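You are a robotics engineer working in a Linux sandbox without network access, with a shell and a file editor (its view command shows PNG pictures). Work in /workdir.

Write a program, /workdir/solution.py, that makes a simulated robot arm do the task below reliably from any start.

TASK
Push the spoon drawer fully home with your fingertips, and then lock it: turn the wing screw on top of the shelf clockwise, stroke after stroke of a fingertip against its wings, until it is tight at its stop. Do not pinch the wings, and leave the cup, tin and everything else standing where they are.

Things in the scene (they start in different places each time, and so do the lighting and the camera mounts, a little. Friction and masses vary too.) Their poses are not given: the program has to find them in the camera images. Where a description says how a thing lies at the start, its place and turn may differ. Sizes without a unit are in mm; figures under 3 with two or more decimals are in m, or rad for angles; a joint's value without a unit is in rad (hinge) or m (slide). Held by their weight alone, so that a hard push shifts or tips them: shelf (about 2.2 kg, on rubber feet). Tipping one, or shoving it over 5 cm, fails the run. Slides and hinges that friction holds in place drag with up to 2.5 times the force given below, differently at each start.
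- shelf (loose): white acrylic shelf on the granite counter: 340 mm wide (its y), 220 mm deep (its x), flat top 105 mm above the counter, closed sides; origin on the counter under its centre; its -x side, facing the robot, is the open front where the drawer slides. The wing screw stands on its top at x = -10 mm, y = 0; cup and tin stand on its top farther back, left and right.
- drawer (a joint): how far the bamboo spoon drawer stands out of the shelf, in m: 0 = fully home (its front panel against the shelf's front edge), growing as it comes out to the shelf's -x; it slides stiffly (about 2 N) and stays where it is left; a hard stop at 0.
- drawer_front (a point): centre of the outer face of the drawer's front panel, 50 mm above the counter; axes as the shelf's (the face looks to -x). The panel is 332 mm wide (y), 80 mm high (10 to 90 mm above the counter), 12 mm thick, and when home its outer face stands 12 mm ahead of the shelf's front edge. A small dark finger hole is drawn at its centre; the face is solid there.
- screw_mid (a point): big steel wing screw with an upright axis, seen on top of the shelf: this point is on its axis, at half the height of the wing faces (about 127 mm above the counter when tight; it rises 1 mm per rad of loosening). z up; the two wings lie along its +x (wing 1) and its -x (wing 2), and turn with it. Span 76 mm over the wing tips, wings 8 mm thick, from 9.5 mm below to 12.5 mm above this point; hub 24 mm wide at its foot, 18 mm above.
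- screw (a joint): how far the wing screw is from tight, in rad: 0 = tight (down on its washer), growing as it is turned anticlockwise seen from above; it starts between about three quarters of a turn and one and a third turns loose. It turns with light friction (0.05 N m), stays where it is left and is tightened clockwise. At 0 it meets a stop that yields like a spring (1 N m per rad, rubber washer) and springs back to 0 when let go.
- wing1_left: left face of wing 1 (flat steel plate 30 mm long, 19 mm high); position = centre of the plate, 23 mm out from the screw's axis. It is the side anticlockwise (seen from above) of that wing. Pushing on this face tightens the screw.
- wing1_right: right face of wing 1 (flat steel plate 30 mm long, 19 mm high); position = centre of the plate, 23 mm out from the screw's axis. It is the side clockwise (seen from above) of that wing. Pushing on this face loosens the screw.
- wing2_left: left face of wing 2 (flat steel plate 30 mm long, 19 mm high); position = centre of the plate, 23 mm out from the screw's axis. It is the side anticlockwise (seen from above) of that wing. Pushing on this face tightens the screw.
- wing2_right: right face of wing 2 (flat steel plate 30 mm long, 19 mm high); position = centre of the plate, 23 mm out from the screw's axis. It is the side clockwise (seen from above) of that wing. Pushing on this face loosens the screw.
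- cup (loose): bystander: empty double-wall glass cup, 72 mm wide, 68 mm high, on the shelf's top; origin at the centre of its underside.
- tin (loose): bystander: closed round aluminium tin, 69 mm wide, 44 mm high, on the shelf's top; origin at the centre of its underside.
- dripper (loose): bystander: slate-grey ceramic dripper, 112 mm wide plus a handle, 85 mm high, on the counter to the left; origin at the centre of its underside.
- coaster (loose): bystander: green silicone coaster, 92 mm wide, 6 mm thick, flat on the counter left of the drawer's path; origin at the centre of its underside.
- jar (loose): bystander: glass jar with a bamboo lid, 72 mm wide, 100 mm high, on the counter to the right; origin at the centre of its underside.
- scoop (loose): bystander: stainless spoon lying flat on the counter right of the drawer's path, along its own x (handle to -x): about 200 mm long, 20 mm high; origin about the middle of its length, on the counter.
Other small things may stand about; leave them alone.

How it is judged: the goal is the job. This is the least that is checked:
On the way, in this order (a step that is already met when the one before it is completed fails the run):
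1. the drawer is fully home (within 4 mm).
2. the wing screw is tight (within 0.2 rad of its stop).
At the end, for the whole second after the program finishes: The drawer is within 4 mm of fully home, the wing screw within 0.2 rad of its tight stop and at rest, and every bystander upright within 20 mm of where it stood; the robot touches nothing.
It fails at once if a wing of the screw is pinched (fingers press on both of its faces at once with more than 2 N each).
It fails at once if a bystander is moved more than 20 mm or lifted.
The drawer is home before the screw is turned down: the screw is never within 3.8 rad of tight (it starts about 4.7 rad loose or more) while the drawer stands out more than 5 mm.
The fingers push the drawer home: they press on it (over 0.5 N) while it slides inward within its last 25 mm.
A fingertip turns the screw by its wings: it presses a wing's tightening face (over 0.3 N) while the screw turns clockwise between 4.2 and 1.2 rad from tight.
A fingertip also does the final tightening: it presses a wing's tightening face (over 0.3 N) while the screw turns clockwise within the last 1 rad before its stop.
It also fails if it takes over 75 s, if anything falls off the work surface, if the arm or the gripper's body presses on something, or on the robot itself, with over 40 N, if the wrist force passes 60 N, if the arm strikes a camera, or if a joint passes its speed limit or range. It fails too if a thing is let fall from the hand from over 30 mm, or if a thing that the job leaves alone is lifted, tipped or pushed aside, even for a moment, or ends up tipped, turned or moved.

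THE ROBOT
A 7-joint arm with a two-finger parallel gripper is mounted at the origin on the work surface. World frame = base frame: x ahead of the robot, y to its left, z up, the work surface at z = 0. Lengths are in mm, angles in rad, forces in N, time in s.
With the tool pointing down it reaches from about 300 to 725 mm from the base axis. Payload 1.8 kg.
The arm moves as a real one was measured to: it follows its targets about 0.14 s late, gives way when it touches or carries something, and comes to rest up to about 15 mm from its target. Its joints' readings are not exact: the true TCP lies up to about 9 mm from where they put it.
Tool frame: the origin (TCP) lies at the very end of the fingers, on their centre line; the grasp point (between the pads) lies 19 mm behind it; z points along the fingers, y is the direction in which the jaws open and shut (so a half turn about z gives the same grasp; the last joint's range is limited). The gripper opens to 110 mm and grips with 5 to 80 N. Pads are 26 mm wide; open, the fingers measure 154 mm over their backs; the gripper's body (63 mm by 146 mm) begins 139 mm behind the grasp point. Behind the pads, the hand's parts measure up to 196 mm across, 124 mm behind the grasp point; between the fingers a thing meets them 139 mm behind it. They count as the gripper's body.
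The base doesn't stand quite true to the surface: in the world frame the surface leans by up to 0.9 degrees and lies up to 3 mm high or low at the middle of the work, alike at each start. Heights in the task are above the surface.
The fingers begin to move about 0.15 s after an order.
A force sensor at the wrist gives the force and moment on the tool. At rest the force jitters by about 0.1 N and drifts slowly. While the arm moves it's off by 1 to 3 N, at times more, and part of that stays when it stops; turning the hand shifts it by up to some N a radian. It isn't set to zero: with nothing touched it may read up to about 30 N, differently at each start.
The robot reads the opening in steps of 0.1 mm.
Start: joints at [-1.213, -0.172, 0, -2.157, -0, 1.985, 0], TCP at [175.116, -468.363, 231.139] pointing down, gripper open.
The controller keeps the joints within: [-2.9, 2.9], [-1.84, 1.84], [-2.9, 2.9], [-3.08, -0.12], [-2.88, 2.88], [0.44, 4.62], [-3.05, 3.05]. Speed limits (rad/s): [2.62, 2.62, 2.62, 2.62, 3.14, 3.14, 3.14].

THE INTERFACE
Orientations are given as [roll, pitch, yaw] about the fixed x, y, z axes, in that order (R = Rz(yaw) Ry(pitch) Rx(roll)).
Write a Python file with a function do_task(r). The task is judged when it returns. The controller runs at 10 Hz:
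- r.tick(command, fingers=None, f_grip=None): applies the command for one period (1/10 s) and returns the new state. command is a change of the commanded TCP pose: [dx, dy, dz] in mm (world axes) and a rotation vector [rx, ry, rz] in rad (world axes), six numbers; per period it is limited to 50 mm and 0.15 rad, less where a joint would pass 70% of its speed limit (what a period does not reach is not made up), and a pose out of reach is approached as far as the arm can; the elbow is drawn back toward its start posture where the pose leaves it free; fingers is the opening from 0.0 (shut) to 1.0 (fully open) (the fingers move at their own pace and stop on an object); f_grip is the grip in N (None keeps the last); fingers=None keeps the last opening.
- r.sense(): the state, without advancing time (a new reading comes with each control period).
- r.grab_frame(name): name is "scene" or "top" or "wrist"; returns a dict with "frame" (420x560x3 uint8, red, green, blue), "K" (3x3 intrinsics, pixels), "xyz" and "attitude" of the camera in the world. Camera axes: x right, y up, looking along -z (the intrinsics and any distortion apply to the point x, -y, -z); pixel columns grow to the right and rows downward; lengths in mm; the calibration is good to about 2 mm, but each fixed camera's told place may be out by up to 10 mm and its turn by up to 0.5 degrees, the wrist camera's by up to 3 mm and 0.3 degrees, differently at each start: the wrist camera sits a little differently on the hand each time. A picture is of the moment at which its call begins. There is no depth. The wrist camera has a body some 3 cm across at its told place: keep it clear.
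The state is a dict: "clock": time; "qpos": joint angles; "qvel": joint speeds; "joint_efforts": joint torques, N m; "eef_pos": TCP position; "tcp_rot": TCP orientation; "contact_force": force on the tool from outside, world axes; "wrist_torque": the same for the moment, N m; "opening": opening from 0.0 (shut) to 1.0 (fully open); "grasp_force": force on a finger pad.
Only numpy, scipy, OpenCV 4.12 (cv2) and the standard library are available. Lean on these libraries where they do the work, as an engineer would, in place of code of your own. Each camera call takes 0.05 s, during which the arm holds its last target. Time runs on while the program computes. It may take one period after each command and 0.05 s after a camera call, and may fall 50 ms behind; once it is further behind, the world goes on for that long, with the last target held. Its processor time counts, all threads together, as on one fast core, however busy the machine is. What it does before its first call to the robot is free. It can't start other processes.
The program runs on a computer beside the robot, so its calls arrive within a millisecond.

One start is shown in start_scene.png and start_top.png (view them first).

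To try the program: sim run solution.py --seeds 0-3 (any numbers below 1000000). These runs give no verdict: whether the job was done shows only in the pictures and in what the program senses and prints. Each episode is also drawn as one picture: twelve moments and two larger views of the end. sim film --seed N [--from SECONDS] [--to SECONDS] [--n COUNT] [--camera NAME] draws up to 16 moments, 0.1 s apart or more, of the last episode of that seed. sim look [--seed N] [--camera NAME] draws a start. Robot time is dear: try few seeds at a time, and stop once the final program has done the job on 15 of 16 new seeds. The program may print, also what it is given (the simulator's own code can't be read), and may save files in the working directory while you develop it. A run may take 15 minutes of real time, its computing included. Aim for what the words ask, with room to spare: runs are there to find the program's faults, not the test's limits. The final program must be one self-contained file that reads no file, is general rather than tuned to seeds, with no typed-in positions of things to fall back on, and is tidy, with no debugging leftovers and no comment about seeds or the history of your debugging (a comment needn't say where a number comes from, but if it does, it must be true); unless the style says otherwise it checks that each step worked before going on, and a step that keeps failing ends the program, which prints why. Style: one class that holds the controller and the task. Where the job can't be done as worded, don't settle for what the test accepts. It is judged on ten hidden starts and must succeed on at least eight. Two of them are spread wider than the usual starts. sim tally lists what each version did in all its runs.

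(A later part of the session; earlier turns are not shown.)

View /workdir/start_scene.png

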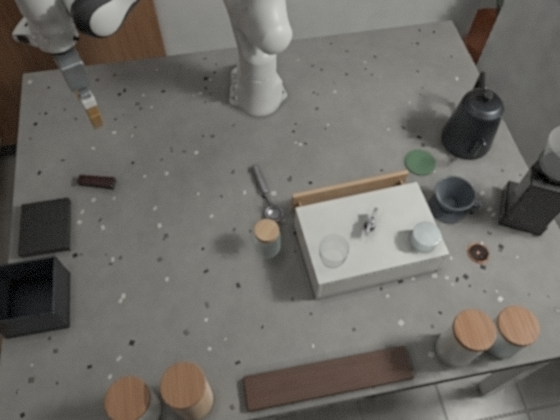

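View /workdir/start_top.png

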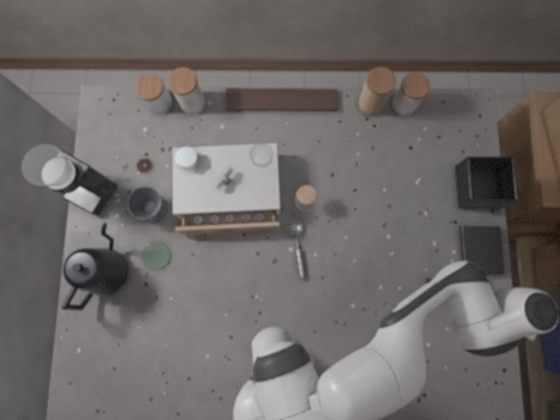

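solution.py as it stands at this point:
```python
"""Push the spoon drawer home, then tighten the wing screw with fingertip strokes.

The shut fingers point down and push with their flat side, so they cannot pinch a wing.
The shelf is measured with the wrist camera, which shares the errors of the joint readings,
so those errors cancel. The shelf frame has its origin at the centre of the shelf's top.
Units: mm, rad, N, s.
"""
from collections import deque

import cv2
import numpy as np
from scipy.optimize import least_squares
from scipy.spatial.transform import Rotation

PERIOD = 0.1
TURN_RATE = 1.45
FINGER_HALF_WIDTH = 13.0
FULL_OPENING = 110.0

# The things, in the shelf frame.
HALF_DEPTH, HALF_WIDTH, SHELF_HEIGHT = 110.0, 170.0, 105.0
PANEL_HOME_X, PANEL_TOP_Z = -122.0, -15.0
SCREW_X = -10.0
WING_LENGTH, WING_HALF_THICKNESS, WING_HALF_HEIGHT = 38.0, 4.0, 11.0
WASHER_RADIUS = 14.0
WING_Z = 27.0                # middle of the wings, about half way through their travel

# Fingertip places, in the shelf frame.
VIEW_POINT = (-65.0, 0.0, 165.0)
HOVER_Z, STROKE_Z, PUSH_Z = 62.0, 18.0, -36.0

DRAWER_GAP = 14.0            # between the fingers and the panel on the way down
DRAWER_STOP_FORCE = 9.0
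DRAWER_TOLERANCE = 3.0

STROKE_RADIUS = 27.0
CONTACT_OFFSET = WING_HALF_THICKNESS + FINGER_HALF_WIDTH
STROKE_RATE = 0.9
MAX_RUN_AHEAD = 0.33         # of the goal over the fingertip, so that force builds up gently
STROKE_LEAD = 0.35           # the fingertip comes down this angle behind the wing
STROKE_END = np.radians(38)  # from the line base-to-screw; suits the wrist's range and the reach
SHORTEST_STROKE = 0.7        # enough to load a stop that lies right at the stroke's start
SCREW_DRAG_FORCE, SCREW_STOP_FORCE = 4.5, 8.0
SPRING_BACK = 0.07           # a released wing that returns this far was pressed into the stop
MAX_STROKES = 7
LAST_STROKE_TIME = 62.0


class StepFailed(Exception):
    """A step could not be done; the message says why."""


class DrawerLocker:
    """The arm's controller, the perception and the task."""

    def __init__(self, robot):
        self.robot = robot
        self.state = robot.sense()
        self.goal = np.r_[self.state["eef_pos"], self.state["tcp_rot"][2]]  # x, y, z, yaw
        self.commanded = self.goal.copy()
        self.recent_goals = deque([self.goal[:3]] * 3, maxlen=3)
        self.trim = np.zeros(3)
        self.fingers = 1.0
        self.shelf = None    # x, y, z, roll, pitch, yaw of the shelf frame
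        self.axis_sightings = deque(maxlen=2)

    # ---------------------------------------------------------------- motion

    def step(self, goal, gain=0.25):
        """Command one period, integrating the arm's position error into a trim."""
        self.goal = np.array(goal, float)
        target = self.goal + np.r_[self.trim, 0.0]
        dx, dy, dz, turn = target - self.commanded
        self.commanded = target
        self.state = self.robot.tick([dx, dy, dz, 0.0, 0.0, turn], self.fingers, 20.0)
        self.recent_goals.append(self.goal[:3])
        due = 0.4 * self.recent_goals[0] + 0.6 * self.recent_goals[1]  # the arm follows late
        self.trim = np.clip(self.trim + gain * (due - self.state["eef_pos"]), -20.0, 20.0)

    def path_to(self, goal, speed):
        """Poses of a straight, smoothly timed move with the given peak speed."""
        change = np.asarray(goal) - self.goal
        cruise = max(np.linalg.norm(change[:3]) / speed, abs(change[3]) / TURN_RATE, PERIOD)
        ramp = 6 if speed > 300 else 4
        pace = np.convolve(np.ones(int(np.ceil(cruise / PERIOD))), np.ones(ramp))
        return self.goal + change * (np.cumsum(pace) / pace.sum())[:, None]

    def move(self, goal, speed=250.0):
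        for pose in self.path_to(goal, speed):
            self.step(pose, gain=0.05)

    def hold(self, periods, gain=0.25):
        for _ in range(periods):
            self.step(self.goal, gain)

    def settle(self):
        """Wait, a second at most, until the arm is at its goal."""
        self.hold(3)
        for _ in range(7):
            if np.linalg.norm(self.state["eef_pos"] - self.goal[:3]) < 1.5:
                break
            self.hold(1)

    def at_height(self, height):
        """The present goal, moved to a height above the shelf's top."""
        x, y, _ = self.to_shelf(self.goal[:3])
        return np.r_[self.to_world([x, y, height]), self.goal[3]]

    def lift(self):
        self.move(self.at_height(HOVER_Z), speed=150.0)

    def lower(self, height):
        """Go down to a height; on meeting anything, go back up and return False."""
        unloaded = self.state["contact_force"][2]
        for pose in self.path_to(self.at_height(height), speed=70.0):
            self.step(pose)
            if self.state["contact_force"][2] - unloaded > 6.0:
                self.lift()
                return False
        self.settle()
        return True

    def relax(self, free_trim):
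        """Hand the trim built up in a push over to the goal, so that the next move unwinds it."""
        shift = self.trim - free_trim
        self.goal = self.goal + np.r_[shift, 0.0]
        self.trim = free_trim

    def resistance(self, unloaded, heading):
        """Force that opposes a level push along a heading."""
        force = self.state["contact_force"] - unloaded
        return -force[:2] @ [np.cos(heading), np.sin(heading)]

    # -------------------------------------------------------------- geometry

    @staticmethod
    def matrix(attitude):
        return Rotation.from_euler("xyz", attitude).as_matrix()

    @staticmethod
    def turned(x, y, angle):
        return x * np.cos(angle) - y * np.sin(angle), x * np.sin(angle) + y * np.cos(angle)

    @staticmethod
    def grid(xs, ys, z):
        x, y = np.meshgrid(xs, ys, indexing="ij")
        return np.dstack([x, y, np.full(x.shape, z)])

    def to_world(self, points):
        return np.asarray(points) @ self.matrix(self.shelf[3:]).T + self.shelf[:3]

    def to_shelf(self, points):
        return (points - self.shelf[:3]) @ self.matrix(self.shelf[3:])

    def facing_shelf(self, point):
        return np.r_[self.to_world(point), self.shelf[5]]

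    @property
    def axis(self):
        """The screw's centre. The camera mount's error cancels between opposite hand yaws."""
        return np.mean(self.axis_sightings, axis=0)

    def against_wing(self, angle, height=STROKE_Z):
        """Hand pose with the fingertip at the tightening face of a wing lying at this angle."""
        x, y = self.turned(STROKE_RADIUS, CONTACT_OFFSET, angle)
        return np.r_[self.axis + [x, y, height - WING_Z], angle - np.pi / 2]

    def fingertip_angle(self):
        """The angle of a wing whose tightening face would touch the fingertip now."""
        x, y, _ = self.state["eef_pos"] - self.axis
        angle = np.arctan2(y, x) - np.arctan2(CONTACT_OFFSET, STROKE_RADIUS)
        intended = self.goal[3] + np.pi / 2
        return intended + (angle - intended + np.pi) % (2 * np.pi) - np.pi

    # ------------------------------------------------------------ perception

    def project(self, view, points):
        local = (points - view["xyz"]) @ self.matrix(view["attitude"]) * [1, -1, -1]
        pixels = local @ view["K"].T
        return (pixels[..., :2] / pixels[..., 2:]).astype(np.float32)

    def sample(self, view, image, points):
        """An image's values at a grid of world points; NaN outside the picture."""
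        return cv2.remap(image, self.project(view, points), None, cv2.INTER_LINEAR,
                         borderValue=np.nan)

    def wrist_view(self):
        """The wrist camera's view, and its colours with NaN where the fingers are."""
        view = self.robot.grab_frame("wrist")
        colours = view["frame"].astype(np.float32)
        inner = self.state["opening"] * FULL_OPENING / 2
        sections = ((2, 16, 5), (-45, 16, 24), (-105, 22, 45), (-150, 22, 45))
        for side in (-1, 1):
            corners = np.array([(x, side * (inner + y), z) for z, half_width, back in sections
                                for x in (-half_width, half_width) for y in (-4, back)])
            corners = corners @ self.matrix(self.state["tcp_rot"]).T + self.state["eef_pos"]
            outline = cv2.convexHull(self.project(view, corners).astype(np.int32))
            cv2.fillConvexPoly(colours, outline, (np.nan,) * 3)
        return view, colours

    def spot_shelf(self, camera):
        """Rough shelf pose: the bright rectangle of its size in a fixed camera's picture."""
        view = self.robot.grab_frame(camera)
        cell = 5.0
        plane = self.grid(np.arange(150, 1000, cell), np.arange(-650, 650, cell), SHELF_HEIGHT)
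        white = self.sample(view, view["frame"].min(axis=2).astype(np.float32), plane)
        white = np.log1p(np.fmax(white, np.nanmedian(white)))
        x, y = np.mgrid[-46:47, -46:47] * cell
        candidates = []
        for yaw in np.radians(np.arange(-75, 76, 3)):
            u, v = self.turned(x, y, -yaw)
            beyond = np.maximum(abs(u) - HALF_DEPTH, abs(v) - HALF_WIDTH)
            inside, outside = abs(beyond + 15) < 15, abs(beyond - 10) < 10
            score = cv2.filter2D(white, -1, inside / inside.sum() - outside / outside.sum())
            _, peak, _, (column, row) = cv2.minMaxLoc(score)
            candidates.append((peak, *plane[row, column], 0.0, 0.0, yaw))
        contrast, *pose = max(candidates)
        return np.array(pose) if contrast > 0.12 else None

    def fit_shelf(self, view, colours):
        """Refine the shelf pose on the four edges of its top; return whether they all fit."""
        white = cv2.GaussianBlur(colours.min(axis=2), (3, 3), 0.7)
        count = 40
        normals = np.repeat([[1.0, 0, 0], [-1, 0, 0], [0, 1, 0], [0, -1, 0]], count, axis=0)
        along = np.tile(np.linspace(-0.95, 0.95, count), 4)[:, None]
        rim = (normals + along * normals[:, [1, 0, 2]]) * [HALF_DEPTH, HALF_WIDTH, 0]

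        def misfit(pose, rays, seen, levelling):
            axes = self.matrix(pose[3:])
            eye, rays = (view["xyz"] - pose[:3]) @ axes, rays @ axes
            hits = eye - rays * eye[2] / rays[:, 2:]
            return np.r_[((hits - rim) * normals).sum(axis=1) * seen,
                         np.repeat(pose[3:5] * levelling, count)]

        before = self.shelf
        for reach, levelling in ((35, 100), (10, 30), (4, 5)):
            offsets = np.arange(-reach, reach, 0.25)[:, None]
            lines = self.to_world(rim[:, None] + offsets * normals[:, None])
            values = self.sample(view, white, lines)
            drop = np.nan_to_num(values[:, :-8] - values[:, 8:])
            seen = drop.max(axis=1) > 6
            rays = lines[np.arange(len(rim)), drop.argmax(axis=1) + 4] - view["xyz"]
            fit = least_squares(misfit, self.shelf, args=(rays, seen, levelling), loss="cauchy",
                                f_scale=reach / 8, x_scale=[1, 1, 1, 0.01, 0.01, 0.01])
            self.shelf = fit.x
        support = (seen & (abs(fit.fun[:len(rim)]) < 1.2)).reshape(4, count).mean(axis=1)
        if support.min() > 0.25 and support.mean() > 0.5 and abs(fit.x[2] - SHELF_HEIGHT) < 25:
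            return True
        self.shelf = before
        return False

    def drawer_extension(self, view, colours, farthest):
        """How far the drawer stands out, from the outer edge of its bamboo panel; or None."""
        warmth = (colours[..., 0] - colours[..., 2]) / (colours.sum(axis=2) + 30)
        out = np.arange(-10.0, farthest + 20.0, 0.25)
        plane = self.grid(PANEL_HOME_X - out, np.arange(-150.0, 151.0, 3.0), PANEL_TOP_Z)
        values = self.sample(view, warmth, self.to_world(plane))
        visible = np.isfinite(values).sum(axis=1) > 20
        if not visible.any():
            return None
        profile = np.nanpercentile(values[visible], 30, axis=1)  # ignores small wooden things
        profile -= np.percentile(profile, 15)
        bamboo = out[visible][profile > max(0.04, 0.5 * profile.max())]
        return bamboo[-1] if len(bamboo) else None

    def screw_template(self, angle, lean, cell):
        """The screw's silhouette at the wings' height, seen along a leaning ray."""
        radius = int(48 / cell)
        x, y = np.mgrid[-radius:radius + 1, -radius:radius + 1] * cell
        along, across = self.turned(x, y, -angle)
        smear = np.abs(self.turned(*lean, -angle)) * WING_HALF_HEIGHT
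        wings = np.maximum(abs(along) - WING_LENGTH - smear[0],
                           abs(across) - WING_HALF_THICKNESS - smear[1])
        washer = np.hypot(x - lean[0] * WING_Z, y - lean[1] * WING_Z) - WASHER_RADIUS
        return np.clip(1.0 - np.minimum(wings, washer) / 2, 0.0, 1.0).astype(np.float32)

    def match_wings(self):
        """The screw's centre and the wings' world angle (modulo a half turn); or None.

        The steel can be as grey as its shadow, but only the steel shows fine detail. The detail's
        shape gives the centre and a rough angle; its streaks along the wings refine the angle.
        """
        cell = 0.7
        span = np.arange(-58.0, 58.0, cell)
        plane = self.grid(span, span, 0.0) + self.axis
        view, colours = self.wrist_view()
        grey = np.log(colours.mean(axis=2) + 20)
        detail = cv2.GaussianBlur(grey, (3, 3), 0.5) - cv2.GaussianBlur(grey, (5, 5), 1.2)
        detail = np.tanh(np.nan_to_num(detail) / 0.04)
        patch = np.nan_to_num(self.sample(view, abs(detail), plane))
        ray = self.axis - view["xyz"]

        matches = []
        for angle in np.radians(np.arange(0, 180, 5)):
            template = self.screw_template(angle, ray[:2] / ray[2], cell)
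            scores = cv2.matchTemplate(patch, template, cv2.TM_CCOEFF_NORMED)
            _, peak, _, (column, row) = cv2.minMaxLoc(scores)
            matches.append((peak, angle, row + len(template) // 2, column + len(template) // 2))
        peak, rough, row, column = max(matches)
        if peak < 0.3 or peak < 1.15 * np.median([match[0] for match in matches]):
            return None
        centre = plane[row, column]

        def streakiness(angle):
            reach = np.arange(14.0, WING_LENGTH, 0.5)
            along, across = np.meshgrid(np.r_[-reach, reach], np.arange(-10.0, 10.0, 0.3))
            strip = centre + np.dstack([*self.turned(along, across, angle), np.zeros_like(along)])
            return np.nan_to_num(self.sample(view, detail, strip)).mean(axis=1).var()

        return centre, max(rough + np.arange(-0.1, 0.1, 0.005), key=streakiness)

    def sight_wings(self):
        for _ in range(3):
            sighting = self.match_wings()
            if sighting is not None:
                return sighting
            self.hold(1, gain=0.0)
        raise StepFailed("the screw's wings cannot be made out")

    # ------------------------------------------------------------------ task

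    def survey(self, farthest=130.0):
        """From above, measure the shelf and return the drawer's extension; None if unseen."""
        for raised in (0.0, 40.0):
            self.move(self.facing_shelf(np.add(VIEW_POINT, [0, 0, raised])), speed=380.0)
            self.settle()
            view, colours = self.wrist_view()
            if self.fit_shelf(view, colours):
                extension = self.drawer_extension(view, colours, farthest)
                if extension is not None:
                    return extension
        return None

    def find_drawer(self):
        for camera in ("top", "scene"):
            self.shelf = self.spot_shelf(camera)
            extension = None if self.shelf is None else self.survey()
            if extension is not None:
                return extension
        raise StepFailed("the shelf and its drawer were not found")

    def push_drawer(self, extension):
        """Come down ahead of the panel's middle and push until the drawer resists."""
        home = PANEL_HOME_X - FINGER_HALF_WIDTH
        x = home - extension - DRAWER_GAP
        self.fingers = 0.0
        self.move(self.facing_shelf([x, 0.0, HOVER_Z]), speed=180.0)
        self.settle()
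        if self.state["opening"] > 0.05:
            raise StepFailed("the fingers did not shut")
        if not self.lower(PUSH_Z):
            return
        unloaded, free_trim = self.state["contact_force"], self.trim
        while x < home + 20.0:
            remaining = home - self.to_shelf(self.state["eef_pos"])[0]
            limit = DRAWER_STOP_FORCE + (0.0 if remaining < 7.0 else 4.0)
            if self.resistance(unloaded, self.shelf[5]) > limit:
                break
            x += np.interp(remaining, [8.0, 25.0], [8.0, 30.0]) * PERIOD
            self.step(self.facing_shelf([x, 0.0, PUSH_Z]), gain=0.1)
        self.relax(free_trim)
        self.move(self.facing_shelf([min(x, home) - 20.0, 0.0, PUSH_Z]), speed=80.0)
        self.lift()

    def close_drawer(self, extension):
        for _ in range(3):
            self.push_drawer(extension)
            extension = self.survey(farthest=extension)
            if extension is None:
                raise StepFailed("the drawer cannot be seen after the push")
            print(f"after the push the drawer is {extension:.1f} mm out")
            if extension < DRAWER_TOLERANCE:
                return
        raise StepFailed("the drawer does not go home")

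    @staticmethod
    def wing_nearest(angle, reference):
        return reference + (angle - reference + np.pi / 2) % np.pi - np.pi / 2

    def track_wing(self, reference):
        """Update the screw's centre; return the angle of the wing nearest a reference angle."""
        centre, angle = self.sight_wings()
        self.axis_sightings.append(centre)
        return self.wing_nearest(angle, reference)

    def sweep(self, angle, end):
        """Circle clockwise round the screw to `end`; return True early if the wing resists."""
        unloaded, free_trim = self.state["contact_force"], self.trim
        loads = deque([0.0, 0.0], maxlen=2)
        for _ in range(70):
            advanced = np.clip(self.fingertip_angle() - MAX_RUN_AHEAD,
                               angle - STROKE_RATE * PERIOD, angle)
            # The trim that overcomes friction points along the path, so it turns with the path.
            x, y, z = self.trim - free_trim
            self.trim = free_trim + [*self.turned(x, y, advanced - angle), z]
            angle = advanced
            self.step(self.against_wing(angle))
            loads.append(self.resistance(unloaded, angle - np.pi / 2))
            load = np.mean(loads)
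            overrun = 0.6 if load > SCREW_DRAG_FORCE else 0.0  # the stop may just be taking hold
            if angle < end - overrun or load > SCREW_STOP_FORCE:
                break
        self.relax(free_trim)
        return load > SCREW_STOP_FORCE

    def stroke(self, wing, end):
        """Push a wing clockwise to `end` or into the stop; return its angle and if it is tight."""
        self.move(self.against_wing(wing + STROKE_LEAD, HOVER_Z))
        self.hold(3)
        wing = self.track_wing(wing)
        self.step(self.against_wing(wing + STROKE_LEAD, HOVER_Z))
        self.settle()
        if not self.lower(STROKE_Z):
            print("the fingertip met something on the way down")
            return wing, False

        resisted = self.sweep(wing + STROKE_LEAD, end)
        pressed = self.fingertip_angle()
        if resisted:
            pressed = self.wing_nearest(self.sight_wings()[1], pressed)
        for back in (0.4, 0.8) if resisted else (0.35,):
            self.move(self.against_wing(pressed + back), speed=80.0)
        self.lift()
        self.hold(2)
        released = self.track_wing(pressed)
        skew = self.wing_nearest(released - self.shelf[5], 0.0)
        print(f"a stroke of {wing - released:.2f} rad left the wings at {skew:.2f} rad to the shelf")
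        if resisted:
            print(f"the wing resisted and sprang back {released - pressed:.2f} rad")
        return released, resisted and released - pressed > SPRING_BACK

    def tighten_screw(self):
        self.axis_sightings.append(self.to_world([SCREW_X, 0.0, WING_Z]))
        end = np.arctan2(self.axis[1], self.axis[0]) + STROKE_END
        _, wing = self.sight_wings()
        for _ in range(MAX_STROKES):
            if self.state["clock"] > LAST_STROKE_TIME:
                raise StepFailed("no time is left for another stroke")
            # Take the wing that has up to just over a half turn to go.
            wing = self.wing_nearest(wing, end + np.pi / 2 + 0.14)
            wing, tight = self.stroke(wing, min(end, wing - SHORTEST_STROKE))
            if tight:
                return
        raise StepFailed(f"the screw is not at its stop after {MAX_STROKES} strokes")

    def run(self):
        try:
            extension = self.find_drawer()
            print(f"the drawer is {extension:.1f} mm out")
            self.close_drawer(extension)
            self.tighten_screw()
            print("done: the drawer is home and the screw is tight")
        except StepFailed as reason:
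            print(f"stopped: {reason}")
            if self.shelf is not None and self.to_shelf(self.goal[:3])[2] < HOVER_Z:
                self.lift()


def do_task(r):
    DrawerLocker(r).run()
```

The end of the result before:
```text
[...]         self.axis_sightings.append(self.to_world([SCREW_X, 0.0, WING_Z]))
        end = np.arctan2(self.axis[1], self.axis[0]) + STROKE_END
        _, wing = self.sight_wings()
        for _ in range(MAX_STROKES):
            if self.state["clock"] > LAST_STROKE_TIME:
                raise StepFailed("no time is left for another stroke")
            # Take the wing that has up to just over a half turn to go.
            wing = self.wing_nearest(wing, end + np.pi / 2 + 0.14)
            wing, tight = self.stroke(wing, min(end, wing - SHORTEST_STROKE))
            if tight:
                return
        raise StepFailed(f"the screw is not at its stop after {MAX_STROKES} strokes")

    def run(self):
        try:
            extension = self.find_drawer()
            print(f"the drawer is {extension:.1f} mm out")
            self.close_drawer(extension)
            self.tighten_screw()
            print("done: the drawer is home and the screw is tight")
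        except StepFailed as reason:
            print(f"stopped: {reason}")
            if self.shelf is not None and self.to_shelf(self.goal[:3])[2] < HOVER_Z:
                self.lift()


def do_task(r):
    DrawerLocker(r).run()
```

```bash
cd /workdir; python3 - <<'E'
s=open('solution.py').read()
def rep(a,b):
    global s
    assert a in s,a
    s=s.replace(a,b)
rep("SPRING_BACK = 0.07","SPRING_BACK = 0.12")
w='''    @staticmethod
    def wing_nearest(angle, reference):
        return reference + (angle - reference + np.pi / 2) % np.pi - np.pi / 2

'''
rep(w,''); rep("    def to_world(",w.replace("reference):\n",'reference):\n        """Of two wings lying along `angle`, the angle of the one nearer the reference."""\n')+"    def to_world(")
rep('a stroke of {wing - released:.2f} rad left the wings at {skew:.2f} rad to the shelf','stroke of {wing - released:.2f} rad; wings at {skew:.2f} rad to the shelf')
rep("        sections = ((2","        # A finger's cross-sections with a margin: tool z, half width, thickness.\n        sections = ((2")
rep("so those errors cancel.","so those largely cancel.")
open('solution.py','w').write(s)
E
md5sum solution.py; sim run solution.py --seeds 100-105 | tee o1
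cat > ends.py <<'E'
import sys,cv2,numpy as np
a=[]
for p in sys.argv[1:]:
    i=cv2.imread(p); a.append(np.hstack([i[:225,:300],i[450:675,900:],cv2.resize(i[675:,:600],(300,225),interpolation=cv2.INTER_AREA)]))
while len(a)%2: a.append(a[0]*0)
cv2.imwrite('m.png',np.vstack([np.hstack(a[k:k+2]) for k in range(0,len(a),2)]))
E
python3 ends.py $(awk '/drawn/{print $5}' o1)
```

View /workdir/m.png

```text
5f7b39b50c5f0b2c2188e9b503f7bc0d  solution.py
seed 100: ran (51.03 s, 0.08 s of it while the program computed)
  peaks (forces smoothed over 0.04 s; joint_speed as a share of its limit): {'wrist_N': 9.53, 'joint_speed': 0.46}
  printed:
    the drawer is 66.5 mm out
    after the push the drawer is 0.0 mm out
    stroke of 2.96 rad; wings at 0.78 rad to the shelf
    stroke of 3.09 rad; wings at 0.83 rad to the shelf
    stroke of 0.83 rad; wings at -0.01 rad to the shelf
    the wing resisted and sprang back 0.39 rad
    done: the drawer is home and the screw is tight
seed 101: ran (53.84 s, 0.09 s of it while the program computed)
  peaks (forces smoothed over 0.04 s; joint_speed as a share of its limit): {'wrist_N': 10.3, 'joint_speed': 0.47}
  printed:
    the drawer is 33.8 mm out
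    after the push the drawer is 0.8 mm out
    stroke of 1.18 rad; wings at 0.73 rad to the shelf
    stroke of 3.07 rad; wings at 0.79 rad to the shelf
    stroke of 3.23 rad; wings at 0.70 rad to the shelf
    stroke of 0.70 rad; wings at -0.00 rad to the shelf
    the wing resisted and sprang back 0.39 rad
    done: the drawer is home and the screw is tight
seed 102: ran (45.33 s, 0.08 s of it while the program computed)
  peaks (forces smoothed over 0.04 s; joint_speed as a share of its limit): {'wrist_N': 9.77, 'joint_speed': 0.46}
  printed:
    the drawer is 54.0 mm out
    after the push the drawer is 1.0 mm out
    stroke of 2.43 rad; wings at 0.78 rad to the shelf
    stroke of 2.96 rad; wings at 0.96 rad to the shelf
    stroke of 0.96 rad; wings at -0.01 rad to the shelf
    the wing resisted and sprang back 0.40 rad
    done: the drawer is home and the screw is tight
seed 103: ran (44.83 s, 0.08 s of it while the program computed)
  peaks (forces smoothed over 0.04 s; joint_speed as a share of its limit): {'wrist_N': 9.95, 'joint_speed': 0.47}
  printed:
    the drawer is 64.2 mm out
    after the push the drawer is 0.8 mm out
    stroke of 1.32 rad; wings at 0.45 rad to the shelf
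    stroke of 3.17 rad; wings at 0.41 rad to the shelf
    stroke of 0.42 rad; wings at -0.00 rad to the shelf
    the wing resisted and sprang back 0.37 rad
    done: the drawer is home and the screw is tight
seed 104: ran (55.33 s, 0.08 s of it while the program computed)
  peaks (forces smoothed over 0.04 s; joint_speed as a share of its limit): {'wrist_N': 9.49, 'joint_speed': 0.47}
  printed:
    the drawer is 47.2 mm out
    after the push the drawer is 0.0 mm out
    stroke of 0.62 rad; wings at 0.62 rad to the shelf
    stroke of 2.82 rad; wings at 0.93 rad to the shelf
    stroke of 3.22 rad; wings at 0.85 rad to the shelf
    stroke of 0.86 rad; wings at -0.00 rad to the shelf
    the wing resisted and sprang back 0.56 rad
    done: the drawer is home and the screw is tight
seed 105: ran (46.03 s, 0.08 s of it while the program computed)
  peaks (forces smoothed over 0.04 s; joint_speed as a share of its limit): {'wrist_N': 10.35, 'joint_speed': 0.46}
  printed:
    the drawer is 38.2 mm out
    after the push the drawer is 1.0 mm out
    stroke of 1.63 rad; wings at 0.55 rad to the shelf
    stroke of 2.86 rad; wings at 0.82 rad to the shelf
    stroke of 0.83 rad; wings at -0.00 rad to the shelf
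    the wing resisted and sprang back 0.34 rad
    done: the drawer is home and the screw is tight
seed 100 drawn, picture: /workdir/pics/film_30_100.png
seed 101 drawn, picture: /workdir/pics/film_30_101.png
seed 102 drawn, picture: /workdir/pics/film_30_102.png
seed 103 drawn, picture: /workdir/pics/film_30_103.png
seed 104 drawn, picture: /workdir/pics/film_30_104.png
seed 105 drawn, picture: /workdir/pics/film_30_105.png
6 run
```

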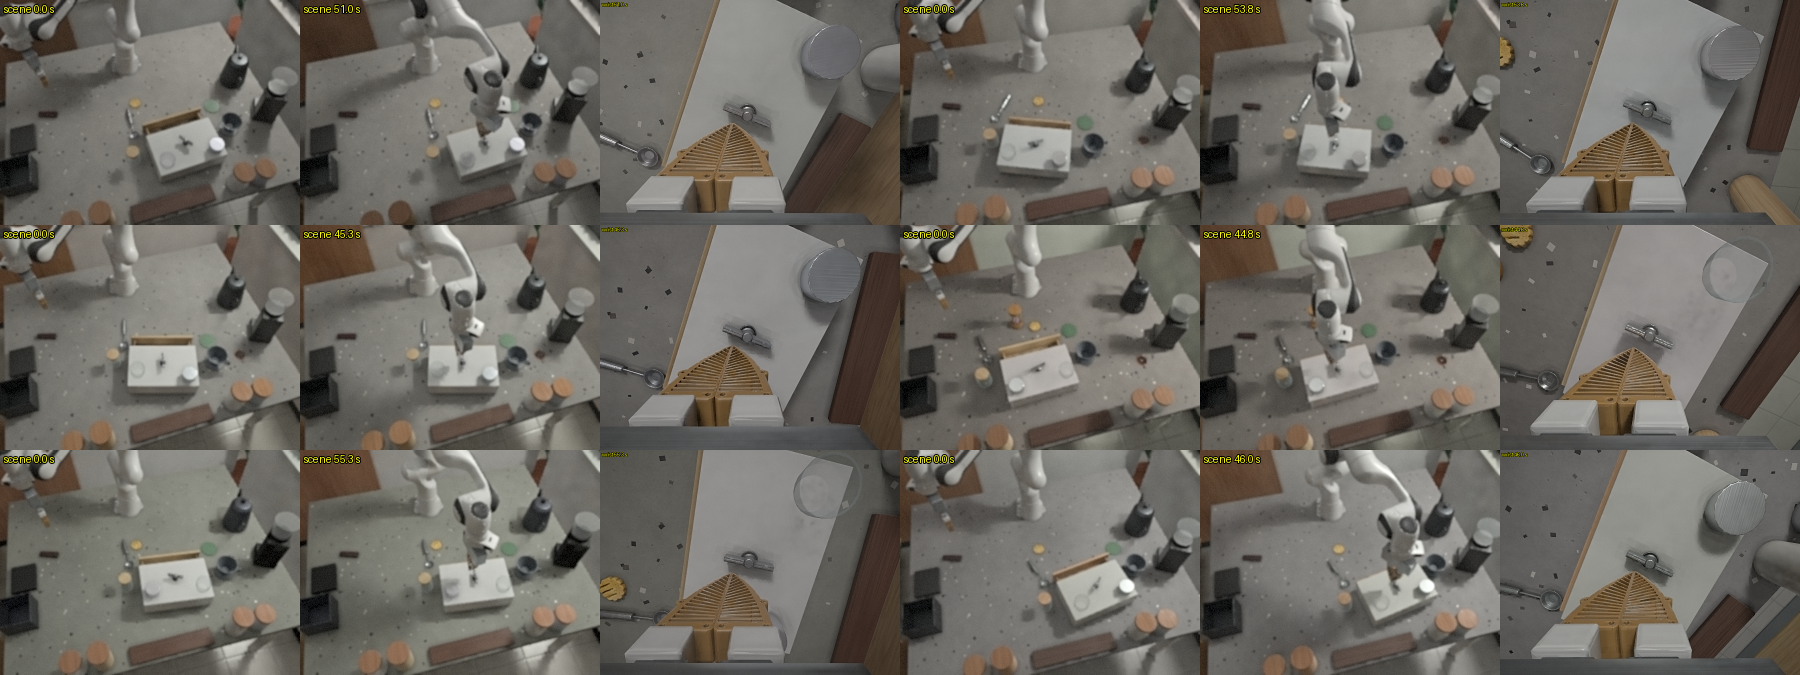

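```bash
cd /workdir; cp $(sim film --seed 104 --from 50.2 --to 53.5 --n 12 --camera wrist | grep -o '/workdir.*png') f.png; sim run solution.py --seeds 106-110 > o2; sim run solution.py --seeds 111-115 >> o2; grep -v -e drawn -e printed o2 | sed 's/peaks.*limit)://'; python3 ends.py $(awk '/drawn/{print $5}' o2)
```

View /workdir/f.png

View /workdir/m.png

```text
seed 106: ran (44.03 s, 0.08 s of it while the program computed)
   {'wrist_N': 9.65, 'joint_speed': 0.46}
    the drawer is 71.8 mm out
    after the push the drawer is -1.8 mm out
    stroke of 1.79 rad; wings at 0.13 rad to the shelf
    stroke of 3.11 rad; wings at 0.15 rad to the shelf
    stroke of 0.15 rad; wings at 0.00 rad to the shelf
    the wing resisted and sprang back 0.35 rad
    done: the drawer is home and the screw is tight
seed 107: ran (43.44 s, 0.09 s of it while the program computed)
   {'wrist_N': 10.28, 'joint_speed': 0.47}
    the drawer is 49.0 mm out
    after the push the drawer is 0.8 mm out
    stroke of 1.19 rad; wings at 0.47 rad to the shelf
    stroke of 3.19 rad; wings at 0.42 rad to the shelf
    stroke of 0.43 rad; wings at -0.00 rad to the shelf
    the wing resisted and sprang back 0.40 rad
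    done: the drawer is home and the screw is tight
seed 108: ran (45.93 s, 0.08 s of it while the program computed)
   {'wrist_N': 10.08, 'joint_speed': 0.47}
    the drawer is 43.2 mm out
    after the push the drawer is 0.5 mm out
    stroke of 1.11 rad; wings at 0.55 rad to the shelf
    stroke of 3.19 rad; wings at 0.51 rad to the shelf
    stroke of 0.51 rad; wings at -0.00 rad to the shelf
    the wing resisted and sprang back 0.37 rad
    done: the drawer is home and the screw is tight
seed 109: ran (43.23 s, 0.08 s of it while the program computed)
   {'wrist_N': 9.65, 'joint_speed': 0.47}
    the drawer is 55.5 mm out
    after the push the drawer is 1.0 mm out
    stroke of 1.59 rad; wings at 0.54 rad to the shelf
    stroke of 2.88 rad; wings at 0.80 rad to the shelf
    stroke of 0.81 rad; wings at -0.00 rad to the shelf
    the wing resisted and sprang back 0.34 rad
    done: the drawer is home and the screw is tight
seed 110: ran (55.33 s, 0.07 s of it while the program computed)
   {'wrist_N': 9.97, 'joint_speed': 0.47}
    the drawer is 42.8 mm out
    after the push the drawer is 0.8 mm out
    stroke of 1.33 rad; wings at 0.40 rad to the shelf
    stroke of 3.16 rad; wings at 0.38 rad to the shelf
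    stroke of 3.20 rad; wings at 0.32 rad to the shelf
    stroke of 0.32 rad; wings at -0.00 rad to the shelf
    the wing resisted and sprang back 0.32 rad
    done: the drawer is home and the screw is tight
5 run
seed 111: ran (44.83 s, 0.08 s of it while the program computed)
   {'wrist_N': 10.73, 'joint_speed': 0.47}
    the drawer is 60.8 mm out
    after the push the drawer is 0.0 mm out
    stroke of 1.22 rad; wings at 0.58 rad to the shelf
    stroke of 3.19 rad; wings at 0.53 rad to the shelf
    stroke of 0.53 rad; wings at -0.00 rad to the shelf
    the wing resisted and sprang back 0.41 rad
    done: the drawer is home and the screw is tight
seed 112: ran (45.83 s, 0.08 s of it while the program computed)
   {'wrist_N': 9.7, 'joint_speed': 0.46}
    the drawer is 26.8 mm out
    after the push the drawer is 0.5 mm out
    stroke of 2.52 rad; wings at 0.83 rad to the shelf
    stroke of 2.94 rad; wings at 1.03 rad to the shelf
    stroke of 1.02 rad; wings at -0.00 rad to the shelf
    the wing resisted and sprang back 0.35 rad
    done: the drawer is home and the screw is tight
seed 113: ran (56.83 s, 0.08 s of it while the program computed)
   {'wrist_N': 9.86, 'joint_speed': 0.47}
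    the drawer is 49.0 mm out
    after the push the drawer is 1.0 mm out
    stroke of 2.16 rad; wings at 0.05 rad to the shelf
    stroke of 3.19 rad; wings at 0.01 rad to the shelf
    stroke of 3.02 rad; wings at 0.12 rad to the shelf
    stroke of 0.12 rad; wings at -0.00 rad to the shelf
    the wing resisted and sprang back 0.31 rad
    done: the drawer is home and the screw is tight
seed 114: ran (54.63 s, 0.08 s of it while the program computed)
   {'wrist_N': 10.05, 'joint_speed': 0.47}
    the drawer is 55.5 mm out
    after the push the drawer is 2.2 mm out
    stroke of 0.62 rad; wings at 0.18 rad to the shelf
    stroke of 2.86 rad; wings at 0.46 rad to the shelf
    stroke of 3.25 rad; wings at 0.35 rad to the shelf
    stroke of 0.35 rad; wings at -0.00 rad to the shelf
    the wing resisted and sprang back 0.42 rad
    done: the drawer is home and the screw is tight
seed 115: ran (42.03 s, 0.08 s of it while the program computed)
   {'wrist_N': 9.68, 'joint_speed': 0.47}
    the drawer is 31.8 mm out
    after the push the drawer is 0.8 mm out
    stroke of 1.30 rad; wings at 0.52 rad to the shelf
    stroke of 3.27 rad; wings at 0.39 rad to the shelf
    stroke of 0.39 rad; wings at -0.00 rad to the shelf
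    the wing resisted and sprang back 0.36 rad
    done: the drawer is home and the screw is tight
5 run
```

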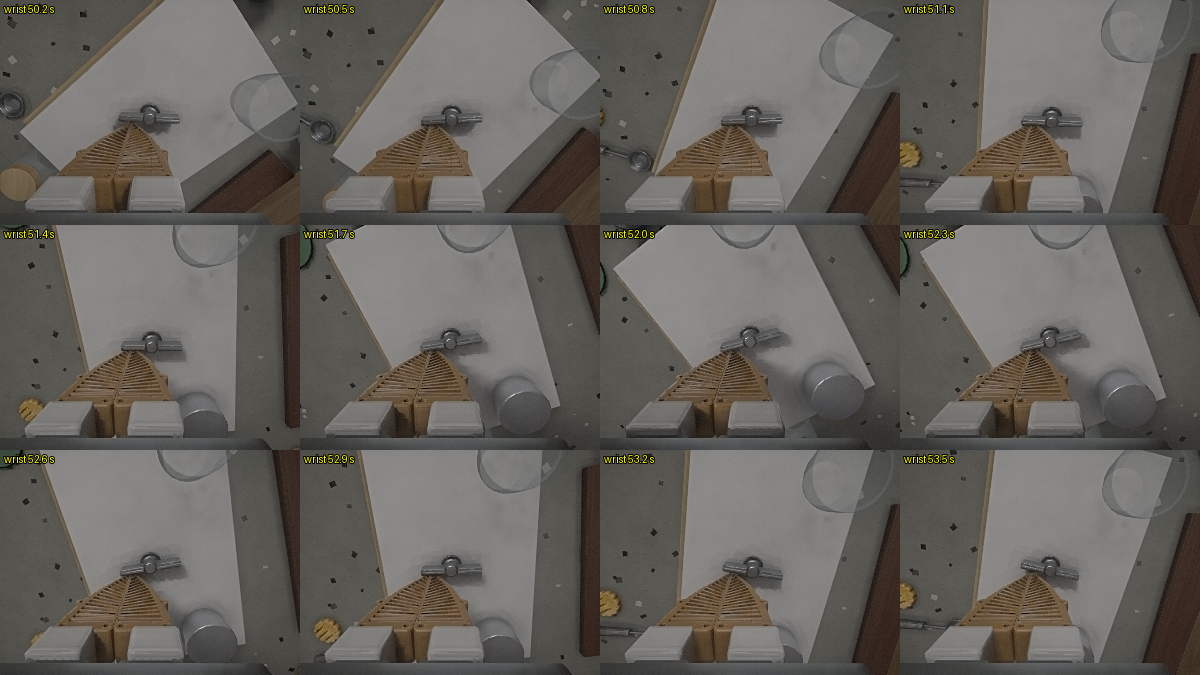

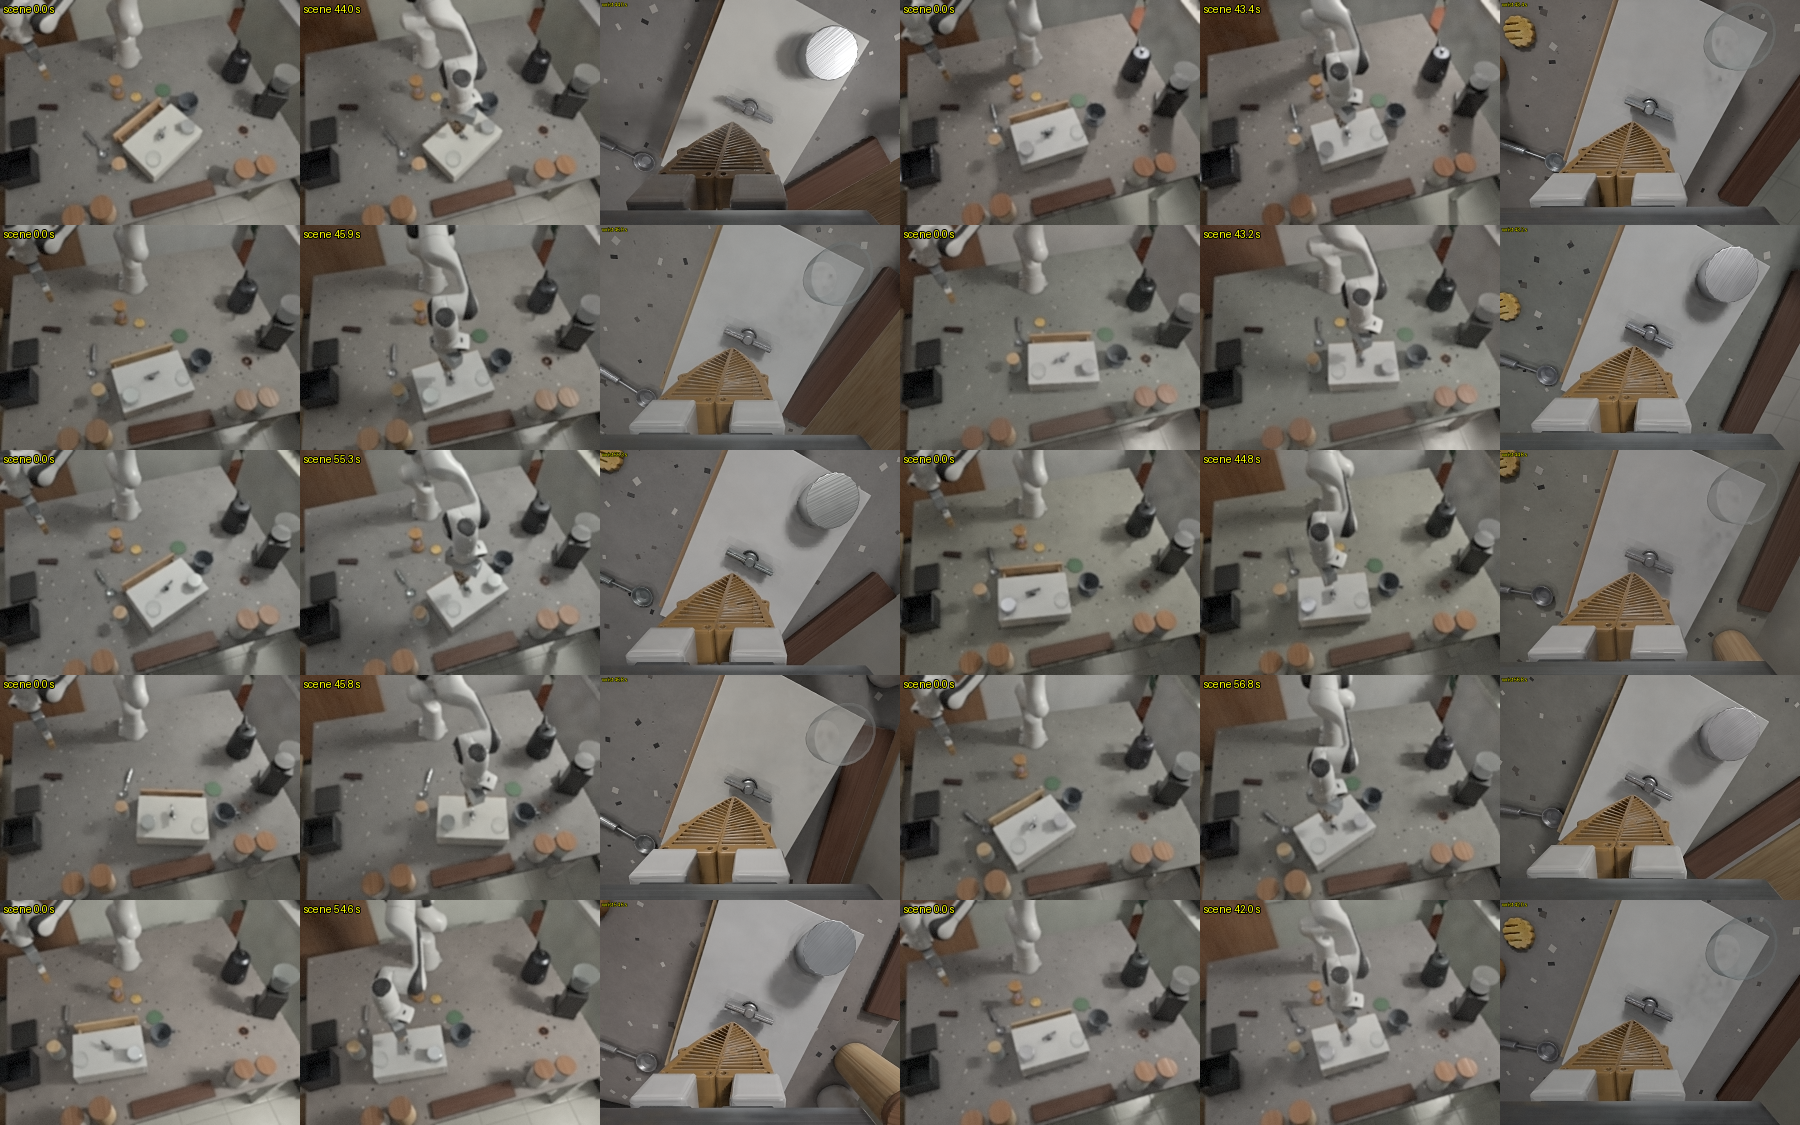

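```bash
cd /workdir; python3 -c "
import cv2,numpy as np,sys
cv2.imwrite('m.png',np.hstack([cv2.resize(cv2.imread(p)[675:1025,90:290],None,fx=2.5,fy=2.5,interpolation=cv2.INTER_CUBIC) for p in sys.argv[1:]]))" $(awk '/seed 11[345] drawn/{print $5}' o2); md5sum solution.py; sim tally
```

View /workdir/m.png

```text
5f7b39b50c5f0b2c2188e9b503f7bc0d  solution.py
version 1, probe.py: 1 runs, on seeds 0; peak wrist force 0 N, highest fall 0 mm, largest shift of a thing to be left alone 0 mm
version 2, probe.py: 12 runs, on seeds 0-11; peak wrist force 0 N, highest fall 0 mm, largest shift of a thing to be left alone 0 mm
version 3, probe2.py: 3 runs, on seeds 0-2; peak wrist force 1 N, highest fall 0 mm, largest shift of a thing to be left alone 0 mm
version 4, dbg.py: 2 runs, on seeds 0-1; peak wrist force 11 N, highest fall 0 mm, largest shift of a thing to be left alone 0 mm
version 5, dbg.py: 3 runs, on seeds 0,4,10; peak wrist force 10 N, highest fall 0 mm, largest shift of a thing to be left alone 0 mm
version 6, dbg.py: 1 runs, on seeds 9; peak wrist force 10 N, highest fall 0 mm, largest shift of a thing to be left alone 0 mm
version 7, dbg2.py: 1 runs, on seeds 1; peak wrist force 10 N, highest fall 0 mm, largest shift of a thing to be left alone 0 mm
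version 8, dbg2.py: 1 runs, on seeds 1; peak wrist force 10 N, highest fall 0 mm, largest shift of a thing to be left alone 0 mm
version 9, solution.py as it stands: 16 runs, on seeds 100-115; peak wrist force 11 N, highest fall 0 mm, largest shift of a thing to be left alone 0 mm
```

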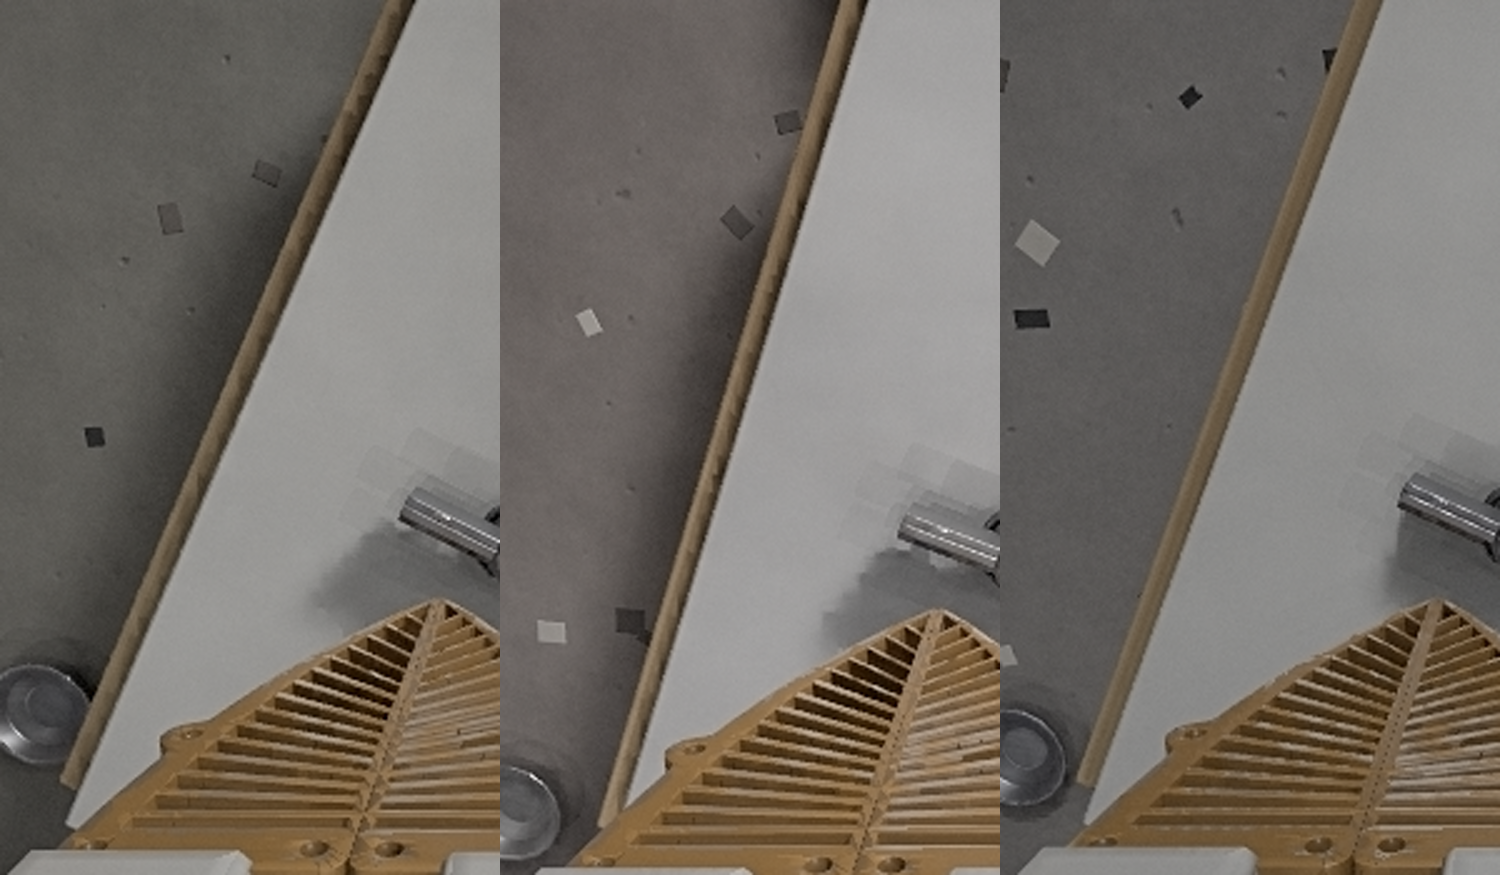

